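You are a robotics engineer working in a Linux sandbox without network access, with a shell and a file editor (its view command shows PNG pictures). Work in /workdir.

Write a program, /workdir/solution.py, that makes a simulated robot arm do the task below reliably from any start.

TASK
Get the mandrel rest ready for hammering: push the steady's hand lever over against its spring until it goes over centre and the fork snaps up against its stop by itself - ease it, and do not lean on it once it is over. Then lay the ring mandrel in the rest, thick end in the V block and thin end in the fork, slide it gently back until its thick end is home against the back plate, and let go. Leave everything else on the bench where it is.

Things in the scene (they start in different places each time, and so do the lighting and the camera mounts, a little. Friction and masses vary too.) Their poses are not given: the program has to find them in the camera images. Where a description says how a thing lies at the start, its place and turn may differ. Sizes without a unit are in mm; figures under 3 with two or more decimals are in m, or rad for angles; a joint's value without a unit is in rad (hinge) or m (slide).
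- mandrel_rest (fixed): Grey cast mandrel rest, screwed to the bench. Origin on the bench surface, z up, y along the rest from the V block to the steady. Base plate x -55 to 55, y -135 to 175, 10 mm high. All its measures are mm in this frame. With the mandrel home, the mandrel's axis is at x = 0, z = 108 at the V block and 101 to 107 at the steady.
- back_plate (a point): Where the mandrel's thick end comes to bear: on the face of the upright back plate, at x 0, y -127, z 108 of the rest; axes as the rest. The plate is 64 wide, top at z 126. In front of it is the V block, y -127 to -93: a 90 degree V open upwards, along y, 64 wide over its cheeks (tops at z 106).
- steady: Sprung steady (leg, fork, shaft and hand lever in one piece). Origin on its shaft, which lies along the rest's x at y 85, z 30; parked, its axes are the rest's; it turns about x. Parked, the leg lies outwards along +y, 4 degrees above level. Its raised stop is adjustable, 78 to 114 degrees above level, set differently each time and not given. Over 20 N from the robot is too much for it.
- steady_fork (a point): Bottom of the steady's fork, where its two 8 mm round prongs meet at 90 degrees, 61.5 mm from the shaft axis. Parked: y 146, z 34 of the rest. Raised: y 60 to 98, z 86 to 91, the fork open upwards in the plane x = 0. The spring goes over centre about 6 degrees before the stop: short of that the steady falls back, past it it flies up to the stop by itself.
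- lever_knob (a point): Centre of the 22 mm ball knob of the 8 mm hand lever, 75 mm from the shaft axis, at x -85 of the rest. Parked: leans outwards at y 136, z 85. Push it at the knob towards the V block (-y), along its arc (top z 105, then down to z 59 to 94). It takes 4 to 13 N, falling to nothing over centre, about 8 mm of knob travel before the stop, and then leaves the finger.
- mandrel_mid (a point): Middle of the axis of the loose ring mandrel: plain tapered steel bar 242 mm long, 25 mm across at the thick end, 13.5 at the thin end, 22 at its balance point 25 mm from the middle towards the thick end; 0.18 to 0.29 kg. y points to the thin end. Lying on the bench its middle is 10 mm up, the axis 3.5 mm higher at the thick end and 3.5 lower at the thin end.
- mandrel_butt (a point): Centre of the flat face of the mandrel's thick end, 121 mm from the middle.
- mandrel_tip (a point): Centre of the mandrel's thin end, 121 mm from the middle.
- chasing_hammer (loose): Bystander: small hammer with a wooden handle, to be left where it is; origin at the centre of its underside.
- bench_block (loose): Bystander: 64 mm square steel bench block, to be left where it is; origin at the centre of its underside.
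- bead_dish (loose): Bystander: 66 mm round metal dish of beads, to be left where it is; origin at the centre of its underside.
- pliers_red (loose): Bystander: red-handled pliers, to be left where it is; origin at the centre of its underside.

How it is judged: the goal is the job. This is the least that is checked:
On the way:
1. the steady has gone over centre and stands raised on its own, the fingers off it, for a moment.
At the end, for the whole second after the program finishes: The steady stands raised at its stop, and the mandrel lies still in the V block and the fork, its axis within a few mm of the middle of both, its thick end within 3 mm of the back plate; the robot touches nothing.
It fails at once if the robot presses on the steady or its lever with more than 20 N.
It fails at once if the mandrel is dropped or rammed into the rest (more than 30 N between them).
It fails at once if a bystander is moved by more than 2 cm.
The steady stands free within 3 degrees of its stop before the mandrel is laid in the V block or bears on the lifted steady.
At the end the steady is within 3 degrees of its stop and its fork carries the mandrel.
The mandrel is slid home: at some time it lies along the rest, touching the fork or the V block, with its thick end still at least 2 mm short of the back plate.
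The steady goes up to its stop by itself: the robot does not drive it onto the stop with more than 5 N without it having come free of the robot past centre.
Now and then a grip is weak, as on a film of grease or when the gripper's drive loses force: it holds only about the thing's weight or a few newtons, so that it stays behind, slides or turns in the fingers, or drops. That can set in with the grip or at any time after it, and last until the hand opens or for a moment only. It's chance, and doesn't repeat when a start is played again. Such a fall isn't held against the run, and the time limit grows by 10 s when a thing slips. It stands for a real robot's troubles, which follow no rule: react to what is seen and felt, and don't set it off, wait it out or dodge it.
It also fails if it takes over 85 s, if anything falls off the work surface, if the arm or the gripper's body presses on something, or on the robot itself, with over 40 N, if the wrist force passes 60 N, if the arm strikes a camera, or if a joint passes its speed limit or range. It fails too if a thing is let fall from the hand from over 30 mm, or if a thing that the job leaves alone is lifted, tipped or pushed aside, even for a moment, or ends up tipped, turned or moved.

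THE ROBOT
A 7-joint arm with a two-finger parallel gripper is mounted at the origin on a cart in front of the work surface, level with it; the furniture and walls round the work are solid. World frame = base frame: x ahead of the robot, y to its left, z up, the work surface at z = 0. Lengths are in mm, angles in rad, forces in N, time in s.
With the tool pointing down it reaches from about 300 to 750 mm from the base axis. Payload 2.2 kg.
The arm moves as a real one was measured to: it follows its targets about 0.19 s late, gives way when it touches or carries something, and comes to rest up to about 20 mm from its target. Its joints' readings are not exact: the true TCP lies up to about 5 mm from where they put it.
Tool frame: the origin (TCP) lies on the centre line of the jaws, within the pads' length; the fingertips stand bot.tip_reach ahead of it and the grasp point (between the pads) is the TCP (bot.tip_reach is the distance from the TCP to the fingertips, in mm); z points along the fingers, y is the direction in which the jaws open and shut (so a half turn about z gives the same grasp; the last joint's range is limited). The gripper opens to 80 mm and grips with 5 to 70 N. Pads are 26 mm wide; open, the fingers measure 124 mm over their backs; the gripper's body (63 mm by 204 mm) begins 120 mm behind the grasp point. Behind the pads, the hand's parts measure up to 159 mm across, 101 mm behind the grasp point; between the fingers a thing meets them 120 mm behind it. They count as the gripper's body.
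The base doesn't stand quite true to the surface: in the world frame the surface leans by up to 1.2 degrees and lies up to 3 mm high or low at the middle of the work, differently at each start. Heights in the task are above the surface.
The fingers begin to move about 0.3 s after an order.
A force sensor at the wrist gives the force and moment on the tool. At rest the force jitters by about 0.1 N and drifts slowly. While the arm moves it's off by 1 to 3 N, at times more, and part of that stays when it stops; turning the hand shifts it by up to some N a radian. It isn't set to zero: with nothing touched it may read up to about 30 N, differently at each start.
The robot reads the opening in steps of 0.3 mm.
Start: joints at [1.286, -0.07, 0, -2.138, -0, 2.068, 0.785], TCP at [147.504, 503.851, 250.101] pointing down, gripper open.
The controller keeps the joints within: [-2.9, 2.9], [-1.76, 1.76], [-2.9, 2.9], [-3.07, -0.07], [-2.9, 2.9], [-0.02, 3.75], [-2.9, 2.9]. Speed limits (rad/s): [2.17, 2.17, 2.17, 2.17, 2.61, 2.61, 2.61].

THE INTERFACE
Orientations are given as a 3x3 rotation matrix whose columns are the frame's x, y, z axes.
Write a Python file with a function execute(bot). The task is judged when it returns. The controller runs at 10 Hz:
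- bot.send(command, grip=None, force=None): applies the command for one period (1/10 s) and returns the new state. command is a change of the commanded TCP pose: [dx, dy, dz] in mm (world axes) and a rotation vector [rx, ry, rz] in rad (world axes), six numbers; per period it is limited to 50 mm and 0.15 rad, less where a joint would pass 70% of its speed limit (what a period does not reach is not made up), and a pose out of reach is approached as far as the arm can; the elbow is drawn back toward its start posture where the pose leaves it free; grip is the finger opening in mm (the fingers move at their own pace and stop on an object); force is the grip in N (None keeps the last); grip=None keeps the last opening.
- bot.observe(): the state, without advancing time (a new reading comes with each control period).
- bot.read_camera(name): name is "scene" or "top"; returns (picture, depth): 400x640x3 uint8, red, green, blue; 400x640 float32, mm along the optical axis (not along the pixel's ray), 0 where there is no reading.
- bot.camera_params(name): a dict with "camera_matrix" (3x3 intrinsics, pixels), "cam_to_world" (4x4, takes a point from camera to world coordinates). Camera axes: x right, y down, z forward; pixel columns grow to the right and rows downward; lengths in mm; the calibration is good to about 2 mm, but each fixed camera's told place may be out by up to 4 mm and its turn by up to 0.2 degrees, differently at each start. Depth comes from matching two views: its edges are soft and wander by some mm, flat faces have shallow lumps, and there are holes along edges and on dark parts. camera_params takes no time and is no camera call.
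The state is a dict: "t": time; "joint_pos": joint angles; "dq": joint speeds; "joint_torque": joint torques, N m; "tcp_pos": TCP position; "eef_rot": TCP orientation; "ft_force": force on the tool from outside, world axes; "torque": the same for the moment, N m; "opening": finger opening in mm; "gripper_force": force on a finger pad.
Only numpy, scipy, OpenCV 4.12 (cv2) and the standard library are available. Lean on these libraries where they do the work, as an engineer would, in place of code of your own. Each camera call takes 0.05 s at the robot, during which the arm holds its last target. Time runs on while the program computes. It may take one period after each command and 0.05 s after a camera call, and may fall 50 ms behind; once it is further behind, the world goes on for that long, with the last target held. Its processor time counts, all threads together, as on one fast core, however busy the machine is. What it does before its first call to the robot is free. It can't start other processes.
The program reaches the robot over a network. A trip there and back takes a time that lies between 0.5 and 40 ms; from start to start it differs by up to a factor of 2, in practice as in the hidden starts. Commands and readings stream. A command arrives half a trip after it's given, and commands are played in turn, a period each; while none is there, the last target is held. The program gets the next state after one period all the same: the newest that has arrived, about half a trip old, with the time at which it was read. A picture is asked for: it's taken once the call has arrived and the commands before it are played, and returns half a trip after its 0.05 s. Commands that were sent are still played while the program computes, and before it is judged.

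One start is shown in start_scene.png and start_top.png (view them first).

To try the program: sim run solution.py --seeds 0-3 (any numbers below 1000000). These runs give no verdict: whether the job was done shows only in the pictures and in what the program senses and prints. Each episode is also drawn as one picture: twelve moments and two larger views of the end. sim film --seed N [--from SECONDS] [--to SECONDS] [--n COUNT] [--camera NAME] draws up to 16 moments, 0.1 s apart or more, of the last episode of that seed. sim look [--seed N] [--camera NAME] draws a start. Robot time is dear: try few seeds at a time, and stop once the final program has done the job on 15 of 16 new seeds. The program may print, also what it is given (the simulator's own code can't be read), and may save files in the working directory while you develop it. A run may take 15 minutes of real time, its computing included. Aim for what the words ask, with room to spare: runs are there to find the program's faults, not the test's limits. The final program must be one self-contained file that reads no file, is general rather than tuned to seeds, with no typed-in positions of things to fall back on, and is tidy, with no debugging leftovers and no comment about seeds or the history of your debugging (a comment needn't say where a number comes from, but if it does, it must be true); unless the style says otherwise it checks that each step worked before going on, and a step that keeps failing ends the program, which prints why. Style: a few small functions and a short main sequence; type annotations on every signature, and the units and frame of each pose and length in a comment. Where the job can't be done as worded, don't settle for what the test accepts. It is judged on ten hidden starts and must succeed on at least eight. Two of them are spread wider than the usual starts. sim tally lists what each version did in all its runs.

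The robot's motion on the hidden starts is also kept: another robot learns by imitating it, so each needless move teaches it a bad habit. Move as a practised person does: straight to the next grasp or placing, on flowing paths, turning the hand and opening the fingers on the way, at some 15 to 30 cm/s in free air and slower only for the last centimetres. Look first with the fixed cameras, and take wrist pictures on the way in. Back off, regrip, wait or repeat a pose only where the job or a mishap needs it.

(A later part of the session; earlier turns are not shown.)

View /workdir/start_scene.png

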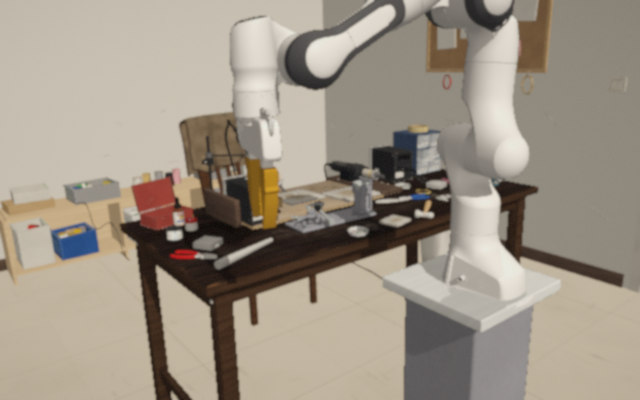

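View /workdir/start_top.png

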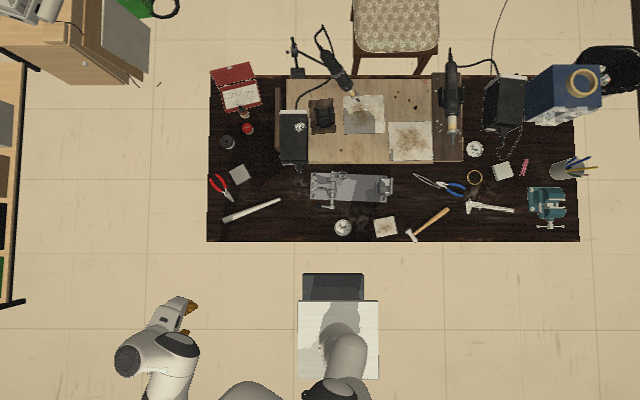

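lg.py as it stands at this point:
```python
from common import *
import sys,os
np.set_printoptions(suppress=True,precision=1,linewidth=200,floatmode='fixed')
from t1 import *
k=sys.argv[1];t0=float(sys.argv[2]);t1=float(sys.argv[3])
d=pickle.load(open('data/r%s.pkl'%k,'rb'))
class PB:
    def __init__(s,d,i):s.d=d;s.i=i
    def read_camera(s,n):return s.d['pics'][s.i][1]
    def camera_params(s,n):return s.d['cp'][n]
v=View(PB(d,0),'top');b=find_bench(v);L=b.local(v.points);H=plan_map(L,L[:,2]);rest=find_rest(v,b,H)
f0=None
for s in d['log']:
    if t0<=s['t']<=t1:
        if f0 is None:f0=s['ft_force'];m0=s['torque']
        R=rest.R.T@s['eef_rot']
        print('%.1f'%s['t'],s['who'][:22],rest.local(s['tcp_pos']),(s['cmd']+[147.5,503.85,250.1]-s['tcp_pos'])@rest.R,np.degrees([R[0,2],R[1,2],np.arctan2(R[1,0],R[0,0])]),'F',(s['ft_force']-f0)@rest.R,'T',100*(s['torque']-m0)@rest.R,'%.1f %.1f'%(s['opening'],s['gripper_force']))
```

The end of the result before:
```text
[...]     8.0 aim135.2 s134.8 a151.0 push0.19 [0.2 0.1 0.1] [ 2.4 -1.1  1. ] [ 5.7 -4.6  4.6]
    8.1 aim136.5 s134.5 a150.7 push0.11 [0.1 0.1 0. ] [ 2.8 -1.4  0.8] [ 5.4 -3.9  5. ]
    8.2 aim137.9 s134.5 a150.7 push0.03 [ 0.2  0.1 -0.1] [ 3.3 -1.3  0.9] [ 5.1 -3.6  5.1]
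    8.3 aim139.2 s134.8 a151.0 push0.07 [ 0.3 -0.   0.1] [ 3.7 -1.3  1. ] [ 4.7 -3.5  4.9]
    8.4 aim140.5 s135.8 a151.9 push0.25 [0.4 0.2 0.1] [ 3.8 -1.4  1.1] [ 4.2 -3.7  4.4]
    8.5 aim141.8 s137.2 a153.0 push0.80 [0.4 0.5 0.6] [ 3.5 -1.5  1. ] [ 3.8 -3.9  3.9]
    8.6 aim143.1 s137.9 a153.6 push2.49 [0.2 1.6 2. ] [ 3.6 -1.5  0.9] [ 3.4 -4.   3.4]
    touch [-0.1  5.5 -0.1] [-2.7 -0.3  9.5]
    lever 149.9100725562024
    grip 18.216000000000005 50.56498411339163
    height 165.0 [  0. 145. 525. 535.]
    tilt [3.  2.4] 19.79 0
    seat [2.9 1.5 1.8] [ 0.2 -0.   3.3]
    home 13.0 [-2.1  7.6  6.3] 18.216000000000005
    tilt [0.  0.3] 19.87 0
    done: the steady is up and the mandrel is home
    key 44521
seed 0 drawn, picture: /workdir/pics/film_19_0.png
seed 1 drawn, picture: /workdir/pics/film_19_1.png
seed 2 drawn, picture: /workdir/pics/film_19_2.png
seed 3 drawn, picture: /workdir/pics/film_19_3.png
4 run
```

```bash
cd /workdir; python3 lg.py 49658 7.3 21 | cut -c1-140
```

```text
7.3 ease_over<raise_steady [-82.8  38.5  93.2] [ 4.4 -7.1  2.5] [-0.8 -0.3 89.8] F [0.0 0.0 0.0] T [0.0 0.0 0.0] 6.1 0.0
7.4 ease_over<raise_steady [-84.2  36.5  91.6] [ 5.5 -4.3  4.4] [-1.0 -0.3 89.7] F [-0.2 -0.1 -0.3] T [-3.7  4.4  0.7] 6.1 0.0
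7.5 glide<pick [-84.4  36.0  91.4] [0.9 1.7 7.0] [-1.0 -0.3 89.7] F [-0.1 -0.2 -0.0] T [-5.9 -0.4  0.2] 6.1 0.0
7.6 glide<pick [-84.0  37.2  91.4] [ 2.0  3.1 16.2] [-1.0 -0.2 89.8] F [ 0.0 -0.4 -0.0] T [-2.6  2.3  0.1] 6.1 0.0
7.7 glide<pick [-82.8  39.6  92.1] [ 3.4  4.8 30.9] [-0.9 -0.3 90.2] F [ 0.0 -0.6 -0.0] T [-1.3  2.6  0.5] 6.1 0.0
7.8 glide<pick [-79.5  42.4  96.8] [ 4.3  8.8 45.1] [-0.4 -0.3 90.6] F [-0.1  0.4 -0.8] T [-4.3  0.6 -0.3] 11.4 0.0
7.9 glide<pick [-75.8  46.7 107.7] [ 6.8 15.4 46.3] [ 0.1 -0.3 91.1] F [ 0.4 -0.6 -0.2] T [-2.8  8.4  0.9] 20.9 0.0
8.0 glide<pick [-70.9  53.1 124.0] [11.5 26.2 33.6] [ 0.5 -0.2 91.9] F [-0.6 -0.1 -0.5] T [-5.1  8.9 -0.9] 30.9 0.0
8.1 glide<pick [-64.6  62.3 139.5] [17.8 39.5 17.8] [ 0.9 -0.2 93.2] F [ 0.1 -0.5  1.5] T [-10.1  10.0  -1.5] 40.9 0.0
8.2 glide<pick [-56.8  76.4 148.9] [23.3 49.5  6.1] [ 1.1 -0.3 94.9] F [-0.3 -0.5  0.4] T [-16.0   8.4  -0.1] 47.0 0.0
8.3 glide<pick [-47.7  97.4 152.8] [27.7 52.8 -1.8] [ 1.2 -0.2 96.7] F [-0.3 -0.9  0.3] T [-9.9 10.8  0.6] 47.8 0.0
8.4 glide<pick [-37.1 122.5 153.0] [31.2 51.6 -7.8] [ 1.1 -0.0 98.6] F [0.0 0.6 0.3] T [-1.9  8.5 -0.7] 48.0 0.0
8.5 glide<pick [-25.0 148.2 150.0] [ 34.1  49.3 -11.7] [  0.8   0.3 100.7] F [ 0.4  1.5 -0.3] T [0.3 7.1 0.6] 48.0 0.0
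8.6 glide<pick [-11.8 172.5 144.6] [ 35.8  47.0 -13.6] [  0.4   0.6 102.8] F [0.2 1.2 0.1] T [-0.7  3.8  0.3] 48.0 0.0
8.7 glide<pick [  2.3 195.2 137.6] [ 35.1  43.3 -14.2] [  0.0   0.9 104.9] F [ 0.9  0.7 -0.5] T [-1.6  1.0  2.0] 48.0 0.0
8.8 glide<pick [ 16.6 216.1 129.6] [ 31.5  37.4 -17.1] [ -0.4   1.2 106.9] F [1.4 0.6 0.4] T [ 1.0 -4.6 -0.1] 48.0 0.0
8.9 glide<pick [ 29.8 234.5 120.5] [ 24.1  27.2 -25.0] [ -0.7   1.5 108.2] F [ 1.0  2.3 -0.4] T [  2.5 -10.4   0.3] 48.0 0.0
9.0 glide<pick [ 38.9 248.8 108.6] [ 17.5  16.2 -30.1] [ -1.3   1.7 108.9] F [ 2.3  1.9 -0.0] T [  5.4 -16.2  -1.8] 48.0 0.0
9.1 glide<pick [ 43.3 257.5  93.4] [ 15.1  10.4 -28.7] [ -2.2   1.8 109.2] F [1.6 2.6 0.5] T [  2.8 -13.1   0.4] 48.0 0.0
9.2 glide<pick [ 46.4 261.8  76.6] [ 14.1   8.7 -23.3] [ -2.6   1.9 109.4] F [ 2.1  1.9 -0.1] T [ -1.9 -12.3   0.8] 48.0 0.0
9.3 glide<pick [ 48.8 264.3  60.9] [ 13.2   8.2 -15.8] [ -2.6   2.0 109.5] F [ 1.1  1.2 -0.7] T [ -8.3 -12.5  -0.1] 48.0 0.0
9.4 glide<pick [ 50.9 266.6  48.2] [12.1  7.4 -8.2] [ -2.4   2.1 109.5] F [ 1.4  1.6 -0.3] T [ -9.7 -10.4  -0.0] 48.0 0.0
9.5 pick<do_job [ 52.7 269.3  39.3] [10.8  5.9 -2.1] [ -2.1   2.2 109.4] F [ 1.3  1.8 -0.7] T [-8.4 -7.6  0.3] 48.0 0.0
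9.6 pick<do_job [ 54.6 272.2  34.1] [9.0 3.5 0.3] [ -1.7   2.3 109.4] F [ 1.1  1.3 -0.7] T [-6.4 -6.4 -0.4] 48.0 0.0
9.7 pick<do_job [ 56.6 274.6  31.7] [ 6.3  0.6 -0.1] [ -1.2   2.3 109.4] F [1.3 1.5 0.1] T [-6.2 -7.2  0.3] 48.0 0.0
9.8 pick<do_job [ 58.5 276.1  30.3] [ 3.2 -1.9 -1.5] [ -0.8   2.3 109.3] F [1.2 1.4 0.2] T [-4.2 -5.6  1.4] 48.0 0.0
9.9 pick<do_job [ 59.7 276.4  28.7] [ 0.3 -3.8 -2.8] [ -0.5   2.2 109.3] F [ 1.1  1.6 -0.1] T [-4.3 -5.7  1.9] 48.0 0.0
10.0 pick<do_job [ 59.8 276.4  27.2] [-2.0 -5.4 -4.1] [ -0.3   2.1 109.3] F [-0.8  1.6  7.2] T [ 5.5 67.0  1.1] 48.0 3.5
10.1 pick<do_job [ 59.7 276.4  27.1] [-7.0 -4.9  4.8] [ -0.3   2.0 109.3] F [-0.8  2.1  8.4] T [28.3 70.0  0.8] 48.0 4.2
10.3 close_fingers<pick [ 59.3 276.4  27.6] [-6.6 -4.9  4.2] [ -0.1   1.9 109.3] F [2.1 2.3 2.6] T [ 23.4 -22.5  -1.3] 48.0 1.3
10.4 close_fingers<pick [ 58.9 276.3  27.5] [-6.1 -4.8  4.4] [ -0.0   1.9 109.3] F [0.0 1.5 4.7] T [-1.3 43.8  1.7] 45.1 2.4
10.5 close_fingers<pick [ 57.6 275.3  27.5] [-5.5 -4.4  4.3] [ -0.1   1.8 109.3] F [0.8 1.6 3.5] T [-3.3 27.3  1.1] 36.4 1.7
10.6 close_fingers<pick [ 56.9 274.5  27.5] [-5.2 -4.0  4.4] [ -0.1   1.7 109.3] F [0.9 1.6 3.5] T [ 0.2 21.8  0.2] 26.4 2.0
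10.7 close_fingers<pick [ 56.4 274.0  27.5] [-5.2 -3.8  4.4] [ -0.2   1.7 109.3] F [0.8 1.9 2.6] T [ 8.7  8.0 -4.6] 18.5 50.9
10.8 close_fingers<pick [ 56.4 274.0  27.5] [-5.6 -4.1  4.4] [ -0.2   1.7 109.3] F [1.3 2.1 3.2] T [16.5 -2.1 -4.8] 18.5 50.9
10.9 glide<carry [ 56.4 273.9  27.5] [-6.6 -4.8  7.8] [ -0.2   1.7 109.3] F [1.5 2.3 3.1] T [18.9 -2.7 -3.2] 18.5 50.9
11.0 glide<carry [ 56.4 273.9  27.5] [-7.5 -5.5 17.2] [ -0.1   1.6 109.3] F [1.6 2.3 0.9] T [20.6 -9.8 -1.3] 18.5 50.9
11.1 glide<carry [ 56.3 273.7  28.2] [-8.4 -6.0 32.3] [ -0.1   1.6 109.3] F [ 1.4  2.1 -2.6] T [ 2.4 -4.8 -1.1] 18.5 50.1
11.2 glide<carry [ 56.0 272.4  31.1] [-8.9 -5.4 50.7] [ -0.1   1.6 109.2] F [ 1.0  1.4 -3.9] T [-7.7 -2.2 -0.2] 18.5 49.9
11.3 glide<carry [ 55.2 270.8  40.9] [-9.0 -4.2 60.9] [ -0.3   1.5 109.1] F [ 1.2  2.4 -3.9] T [-9.6 -1.6 -1.4] 18.5 49.9
11.4 glide<carry [ 54.3 269.5  58.6] [-8.7 -2.9 60.4] [ -0.4   1.3 109.1] F [ 1.7  1.8 -4.6] T [-5.0 -1.2  3.9] 18.5 49.9
11.5 glide<carry [ 53.6 267.8  80.6] [-8.5 -1.3 52.8] [ -0.3   1.2 107.5] F [ 1.4  0.7 -3.5] T [-5.2 -2.1  5.1] 18.5 49.9
11.6 glide<carry [ 52.9 265.9 101.9] [-8.2  0.3 44.1] [ -0.1   1.1 103.3] F [ 0.2  1.1 -2.2] T [-6.2 -1.1  1.2] 18.5 49.9
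11.7 glide<carry [ 52.0 264.4 119.6] [-7.9 -0.1 38.0] [ 0.2  0.9 97.7] F [ 0.4 -0.4 -2.2] T [-5.7  1.7  1.0] 18.5 49.9
11.8 glide<carry [ 50.8 263.5 133.2] [-7.6 -3.9 33.7] [ 0.4  1.0 91.4] F [ 0.4  0.5 -2.1] T [-1.2  4.6  0.0] 18.5 49.9
11.9 glide<carry [ 49.6 261.4 143.7] [ -7.7 -10.0  29.1] [ 0.5  1.1 84.7] F [-0.6  0.6 -1.6] T [ 3.4 10.1 -0.3] 18.5 49.9
12.0 glide<carry [ 49.1 256.6 152.0] [ -8.6 -15.2  24.6] [ 0.6  1.2 77.7] F [ 0.1 -1.5 -2.5] T [ 4.7 10.9  0.6] 18.5 49.9
12.1 glide<carry [ 49.2 248.5 158.4] [-10.3 -18.0  20.8] [ 0.8  1.4 70.5] F [-1.0 -0.7 -3.4] T [ 1.2 12.6  1.8] 18.5 49.9
12.2 glide<carry [ 49.5 238.2 162.8] [-12.8 -18.9  18.1] [ 0.9  1.4 63.2] F [-1.5 -1.5 -1.5] T [-3.9  9.1  1.5] 18.5 49.9
12.3 glide<carry [ 49.0 227.1 165.3] [-14.9 -19.1  16.5] [ 1.1  1.4 55.9] F [-2.0 -2.2 -2.7] T [-3.5 10.1 -0.6] 18.5 49.9
12.4 glide<carry [ 47.0 216.0 166.6] [-15.8 -19.2  15.8] [ 1.1  1.3 48.7] F [-3.6 -2.4 -1.7] T [-2.8 12.3 -1.1] 18.5 49.9
12.5 glide<carry [ 43.8 204.8 167.2] [-15.6 -19.2  15.5] [ 1.1  1.3 41.5] F [-4.7 -1.8 -1.1] T [-0.2 14.5 -1.4] 18.5 49.9
12.6 glide<carry [ 40.0 193.6 167.8] [-14.5 -19.3  15.2] [ 1.0  1.2 34.3] F [-4.8 -2.1 -2.5] T [ 0.5 14.4 -1.7] 18.5 49.9
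12.7 glide<carry [ 36.0 182.5 168.3] [-12.8 -19.5  14.8] [ 0.9  1.2 27.2] F [-6.1 -2.8 -1.7] T [ 2.6 19.2 -2.5] 18.5 49.9
12.8 glide<carry [ 32.1 171.6 169.0] [-10.6 -20.0  14.3] [ 0.9  1.3 20.1] F [-6.3 -1.9 -2.7] T [ 2.5 17.9 -2.5] 18.5 49.9
12.9 glide<carry [ 28.4 160.9 169.6] [ -8.3 -20.8  13.6] [ 0.9  1.3 13.1] F [-6.4 -2.1 -2.4] T [ 4.5 20.0 -3.2] 18.5 49.9
13.0 glide<carry [ 25.5 150.4 170.1] [ -6.1 -21.9  13.0] [0.9 1.3 6.0] F [-8.1 -2.2 -1.8] T [ 7.2 21.4 -3.2] 18.5 49.9
13.1 glide<carry [ 23.7 140.0 170.3] [ -4.9 -23.2  12.6] [ 1.1  1.3 -1.0] F [-8.2 -0.1 -2.2] T [ 8.4 19.3 -5.1] 18.5 49.9
13.2 glide<carry [ 22.5 129.1 170.3] [ -4.4 -24.0  12.5] [ 1.4  1.1 -8.0] F [-8.4 -0.4 -1.7] T [11.7 19.6 -6.0] 18.5 49.9
13.3 glide<carry [ 21.5 117.5 170.0] [ -4.2 -24.1  12.7] [  1.6   0.6 -14.9] F [-8.5  0.6 -2.9] T [14.0 20.7 -4.9] 18.5 49.9
13.4 glide<carry [ 20.5 105.9 169.7] [ -4.3 -24.1  13.0] [  1.7   0.1 -21.8] F [-10.0   0.4  -3.3] T [17.9 20.2 -4.9] 18.5 49.9
13.5 glide<carry [ 19.1  94.3 169.7] [ -4.2 -24.2  13.2] [  1.8  -0.4 -28.6] F [-10.2   1.3  -2.7] T [21.5 18.0 -6.6] 18.5 49.9
13.6 glide<carry [ 17.4  82.9 169.8] [ -4.0 -24.4  13.2] [  1.8  -0.9 -35.5] F [-10.4   1.5  -2.8] T [22.9 17.0 -5.9] 18.5 49.9
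13.7 glide<carry [ 15.2  71.7 169.9] [ -3.3 -24.7  13.4] [  1.7  -1.3 -42.5] F [-10.7   3.0  -3.0] T [26.5 17.1 -6.6] 18.5 49.9
13.8 glide<carry [ 12.7  60.5 170.0] [ -2.4 -25.1  13.5] [  1.6  -1.6 -49.4] F [-10.1   2.8  -2.8] T [29.3 14.3 -7.5] 18.5 49.9
13.9 glide<carry [ 10.0  49.3 170.0] [ -1.1 -25.7  13.7] [  1.5  -1.9 -56.4] F [-10.2   3.9  -2.7] T [32.1 13.2 -7.9] 18.5 49.9
14.0 glide<carry [  7.1  38.3 170.1] [  0.5 -26.5  13.5] [  1.4  -2.1 -63.3] F [-10.3   4.4  -2.8] T [32.9 13.8 -8.8] 18.5 49.9
14.1 glide<carry [  4.5  27.3 170.7] [  2.0 -28.1  12.0] [  1.4  -2.3 -70.3] F [-10.1   5.4  -2.5] T [35.2 13.2 -7.5] 18.5 49.9
14.2 glide<carry [  2.6  16.0 171.7] [  3.2 -27.7   8.7] [  1.5  -2.5 -77.2] F [-10.4   6.2  -1.6] T [37.6 12.0 -9.3] 18.5 49.9
14.3 glide<carry [  1.7   4.4 172.0] [  4.0 -23.7   5.6] [  1.5  -2.6 -83.1] F [-9.9  6.6 -2.2] T [ 32.3   9.6 -12.6] 18.5 49.9
14.4 glide<carry [  1.1  -6.2 170.6] [  4.7 -17.7   4.9] [  1.4  -2.8 -86.9] F [-9.5  7.4 -2.2] T [ 29.9   8.3 -11.8] 18.5 49.9
14.5 glide<carry [  0.9 -14.6 167.8] [  5.1 -11.8   6.3] [  1.1  -2.9 -88.9] F [-9.4  7.4 -3.1] T [ 28.9   6.2 -10.6] 18.5 49.9
14.7 lay<do_job [  1.1 -22.3 163.1] [ 4.9 -5.1 10.2] [  0.5  -3.0 -90.4] F [-8.9  7.2 -2.8] T [ 28.4   2.3 -10.2] 18.5 49.9
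14.8 lower<lay [  1.7 -23.9 161.6] [ 4.2 -3.6  5.7] [  0.2  -3.0 -90.7] F [-9.0  7.4 -2.8] T [ 36.6   0.5 -10.5] 18.5 49.9
14.9 lower<lay [  2.1 -24.7 160.0] [ 3.4 -2.9  1.3] [ -0.0  -3.0 -90.8] F [-9.0  7.5 -2.0] T [34.9 -4.6 -9.5] 18.5 49.9
15.0 lower<lay [  1.2 -24.7 156.5] [ 3.9 -2.8 -1.2] [ -0.3  -2.9 -90.8] F [-9.1  7.3 -2.2] T [36.3 -0.1 -8.2] 18.5 49.9
15.1 lower<lay [ -0.4 -24.5 151.5] [ 5.3 -3.0 -1.0] [ -0.8  -2.8 -90.8] F [-8.8  7.2 -2.1] T [34.2 -4.2 -8.9] 18.5 49.9
15.2 lower<lay [ -2.2 -24.2 146.1] [ 7.2 -3.3  0.5] [ -1.4  -2.6 -90.8] F [-9.0  7.4 -2.8] T [33.3 -4.8 -7.6] 18.5 49.9
15.3 lower<lay [ -2.9 -24.1 141.4] [ 8.5 -3.4  2.1] [ -1.7  -2.5 -90.8] F [-9.4  8.0 -2.8] T [36.0 -2.4 -9.9] 18.5 49.9
15.4 lower<lay [ -2.0 -24.5 137.8] [ 8.4 -3.0  3.3] [ -1.6  -2.5 -90.8] F [-8.8  7.0 -2.6] T [34.1 -7.3 -9.0] 18.5 49.9
15.5 lower<lay [ -0.2 -25.1 135.0] [ 7.1 -2.4  3.9] [ -1.4  -2.6 -90.8] F [-9.2  7.2 -2.2] T [32.9 -6.2 -9.4] 18.5 49.9
15.6 lower<lay [  1.8 -25.7 133.0] [ 5.2 -1.6  3.7] [ -1.1  -2.7 -90.8] F [-9.4  7.5 -2.6] T [35.1 -7.5 -9.2] 18.5 49.9
15.7 lower<lay [  3.3 -26.1 131.0] [ 3.4 -0.9  3.5] [ -0.8  -2.8 -90.8] F [-9.2  7.7 -2.4] T [ 33.6  -5.9 -10.4] 18.5 49.9
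15.8 lower<lay [  3.7 -26.0 128.9] [ 2.2 -0.5  3.4] [ -0.5  -2.8 -90.8] F [-9.0  7.6 -3.0] T [35.2 -3.2 -8.7] 18.5 49.9
15.9 lower<lay [  3.4 -25.6 126.6] [ 1.6 -0.5  3.5] [ -0.3  -2.8 -90.7] F [-9.4  7.2 -2.2] T [24.0 -3.6 -5.0] 18.5 49.9
16.0 lower<lay [  3.8 -25.5 125.2] [ 0.4 -0.3  2.7] [  0.0  -2.9 -90.7] F [-9.0  7.3 -0.7] T [ 18.6 -13.6  -5.0] 18.5 49.9
16.1 bear_down<lower [  4.3 -25.5 124.5] [ 0.0 -0.3  2.7] [  0.2  -2.9 -90.6] F [-9.7  7.3  1.1] T [24.2  7.7  1.1] 18.5 49.9
16.2 bear_down<lower [  4.5 -25.5 124.3] [-0.4 -0.2  3.1] [  0.3  -2.9 -90.4] F [-9.7  7.4  1.5] T [24.7 11.0  3.1] 18.5 49.9
16.3 bear_down<lower [  4.6 -25.5 124.2] [-0.6 -0.2  3.6] [  0.4  -2.8 -90.4] F [-9.7  7.4  1.5] T [23.5 13.2  1.5] 18.5 49.9
16.4 bear_down<slide_home [  4.6 -25.6 124.1] [-0.8 -7.2  4.0] [  0.4  -2.8 -90.4] F [-9.7  7.6  1.9] T [29.6 13.3  2.8] 18.5 49.9
16.5 bear_down<slide_home [  4.6 -25.9 124.1] [-0.9 -8.8  4.6] [  0.4  -2.8 -90.3] F [-8.6  9.4 -0.0] T [ 84.2 -25.9   4.6] 18.5 50.0
16.6 bear_down<slide_home [  4.4 -27.3 124.2] [-0.5 -9.5  4.2] [  0.5  -2.7 -90.2] F [-7.8  9.1 -1.3] T [ 66.6 -40.5   3.6] 18.5 49.9
16.7 bear_down<slide_home [  4.1 -29.6 124.3] [ 0.4 -9.2  3.2] [  0.6  -2.7 -90.2] F [-7.9  8.8 -0.9] T [ 64.1 -45.1   4.8] 18.5 49.9
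16.8 bear_down<slide_home [  4.0 -31.7 124.2] [ 1.1 -9.1  2.4] [  0.7  -2.8 -90.2] F [-7.4  8.9 -0.7] T [ 71.6 -49.8   5.1] 18.5 50.0
16.9 bear_down<slide_home [  4.0 -32.9 124.1] [ 1.8 -9.8  1.8] [  0.8  -2.8 -90.2] F [-7.5  9.7 -0.1] T [ 84.6 -48.1   5.5] 18.5 50.0
17.0 bear_down<slide_home [  4.0 -33.6 124.0] [  2.5 -11.1   1.6] [  0.9  -2.8 -90.1] F [-7.8  9.9  0.6] T [ 94.6 -46.5   5.7] 18.5 50.0
17.1 bear_down<slide_home [  4.1 -34.3 123.9] [  3.0 -12.5   1.6] [  0.9  -2.7 -90.1] F [-7.5 10.1  0.7] T [103.2 -50.4   7.2] 18.5 50.0
17.2 bear_down<slide_home [  4.2 -35.2 123.8] [  3.7 -13.5   1.7] [  1.0  -2.7 -90.1] F [-7.3 10.5  0.6] T [103.0 -51.9   6.4] 18.5 50.0
17.3 bear_down<slide_home [  4.4 -36.8 123.7] [  4.3 -14.0   1.8] [  1.0  -2.7 -90.0] F [-8.0 10.2  1.0] T [107.7 -37.1   9.4] 18.5 50.0
17.4 bear_down<slide_home [  4.5 -38.0 123.7] [  4.7 -14.8   1.9] [  1.0  -2.7 -90.0] F [-9.0 11.3  1.3] T [140.0  -4.2   5.4] 18.5 50.0
17.5 bear_down<slide_home [  4.5 -39.1 123.7] [  4.8 -15.6   2.2] [  1.0  -2.7 -90.0] F [-9.3 11.6  2.1] T [143.9  11.3   6.9] 18.5 50.0
17.6 bear_down<slide_home [  4.6 -39.9 123.7] [  4.7 -16.9   2.8] [  1.1  -2.7 -90.0] F [-11.1  12.3   3.1] T [153.9  62.8   1.3] 18.5 50.0
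17.7 bear_down<slide_home [  4.6 -40.0 123.7] [  4.0 -18.8   4.0] [  1.1  -2.6 -89.9] F [-11.2  14.5   3.5] T [229.5  56.6   1.8] 18.5 50.0
17.8 bear_down<slide_home [  4.6 -40.0 123.7] [  3.2 -20.7   5.3] [  1.1  -2.6 -89.9] F [-11.4  15.6   4.0] T [256.5  68.7   0.1] 18.5 50.0
17.9 open_fingers<let_go [  4.6 -40.1 123.7] [ 0.2 -3.5  3.6] [  1.1  -2.6 -89.9] F [-11.1  15.6   3.4] T [262.2  57.9  -0.5] 18.5 50.0
18.0 open_fingers<let_go [  4.7 -39.7 123.7] [ 0.1 -3.9  3.7] [  1.1  -2.6 -89.9] F [-12.9  10.0   4.0] T [ 81.3 113.2  -5.5] 18.5 49.9
18.1 open_fingers<let_go [  4.7 -39.7 123.7] [ 0.1 -3.9  3.7] [  1.1  -2.6 -89.9] F [-12.7  10.2   4.0] T [ 91.4 108.4  -4.5] 18.5 49.9
18.2 open_fingers<let_go [  4.6 -39.9 123.6] [ 0.2 -3.7  3.7] [  1.1  -2.5 -89.9] F [-9.6  7.6 -0.2] T [35.8 11.4 -8.7] 24.0 0.0
18.3 open_fingers<let_go [  4.2 -40.9 123.6] [ 0.6 -2.7  3.8] [  1.1  -2.5 -90.0] F [-9.0  7.4 -0.0] T [31.6  4.1 -9.2] 33.3 0.0
18.4 glide<let_go [  3.8 -41.6 123.6] [ 1.0 -2.8  7.0] [  1.1  -2.5 -90.1] F [-9.4  7.3  0.1] T [31.5  5.4 -9.8] 43.3 0.0
18.5 glide<let_go [  3.7 -41.8 123.5] [ 1.2 -3.1 16.1] [  1.1  -2.5 -90.1] F [-9.5  7.4  0.1] T [34.0  5.0 -9.9] 47.5 0.0
18.6 glide<let_go [  4.3 -42.3 124.2] [ 0.6 -3.1 30.1] [  1.1  -2.6 -90.0] F [-9.7  7.6 -0.8] T [ 35.6   6.5 -10.7] 48.0 0.0
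18.7 glide<let_go [  5.8 -43.2 128.4] [-1.0 -2.7 39.8] [  1.0  -2.7 -89.9] F [-9.3  6.9 -1.3] T [35.2  3.9 -9.8] 48.0 0.0
18.8 glide<let_go [  7.4 -44.0 138.4] [-3.0 -2.0 40.8] [  0.7  -2.7 -89.8] F [-9.7  8.1 -0.6] T [ 34.1   1.2 -10.1] 48.0 0.0
18.9 glide<let_go [  8.7 -44.6 152.2] [-5.2 -1.3 35.3] [  0.6  -2.7 -89.7] F [-9.2  7.2  0.4] T [33.4 -0.8 -9.1] 48.0 0.0
19.0 glide<let_go [  9.0 -45.0 165.7] [-6.7 -0.8 26.7] [  0.5  -2.6 -89.7] F [-9.0  8.0  0.4] T [32.1 -0.1 -8.6] 48.0 0.0
19.1 glide<let_go [  8.3 -45.0 176.0] [-7.3 -0.5 20.1] [  0.4  -2.6 -89.7] F [-9.5  7.0  0.3] T [31.9 -0.5 -9.1] 48.0 0.0
```

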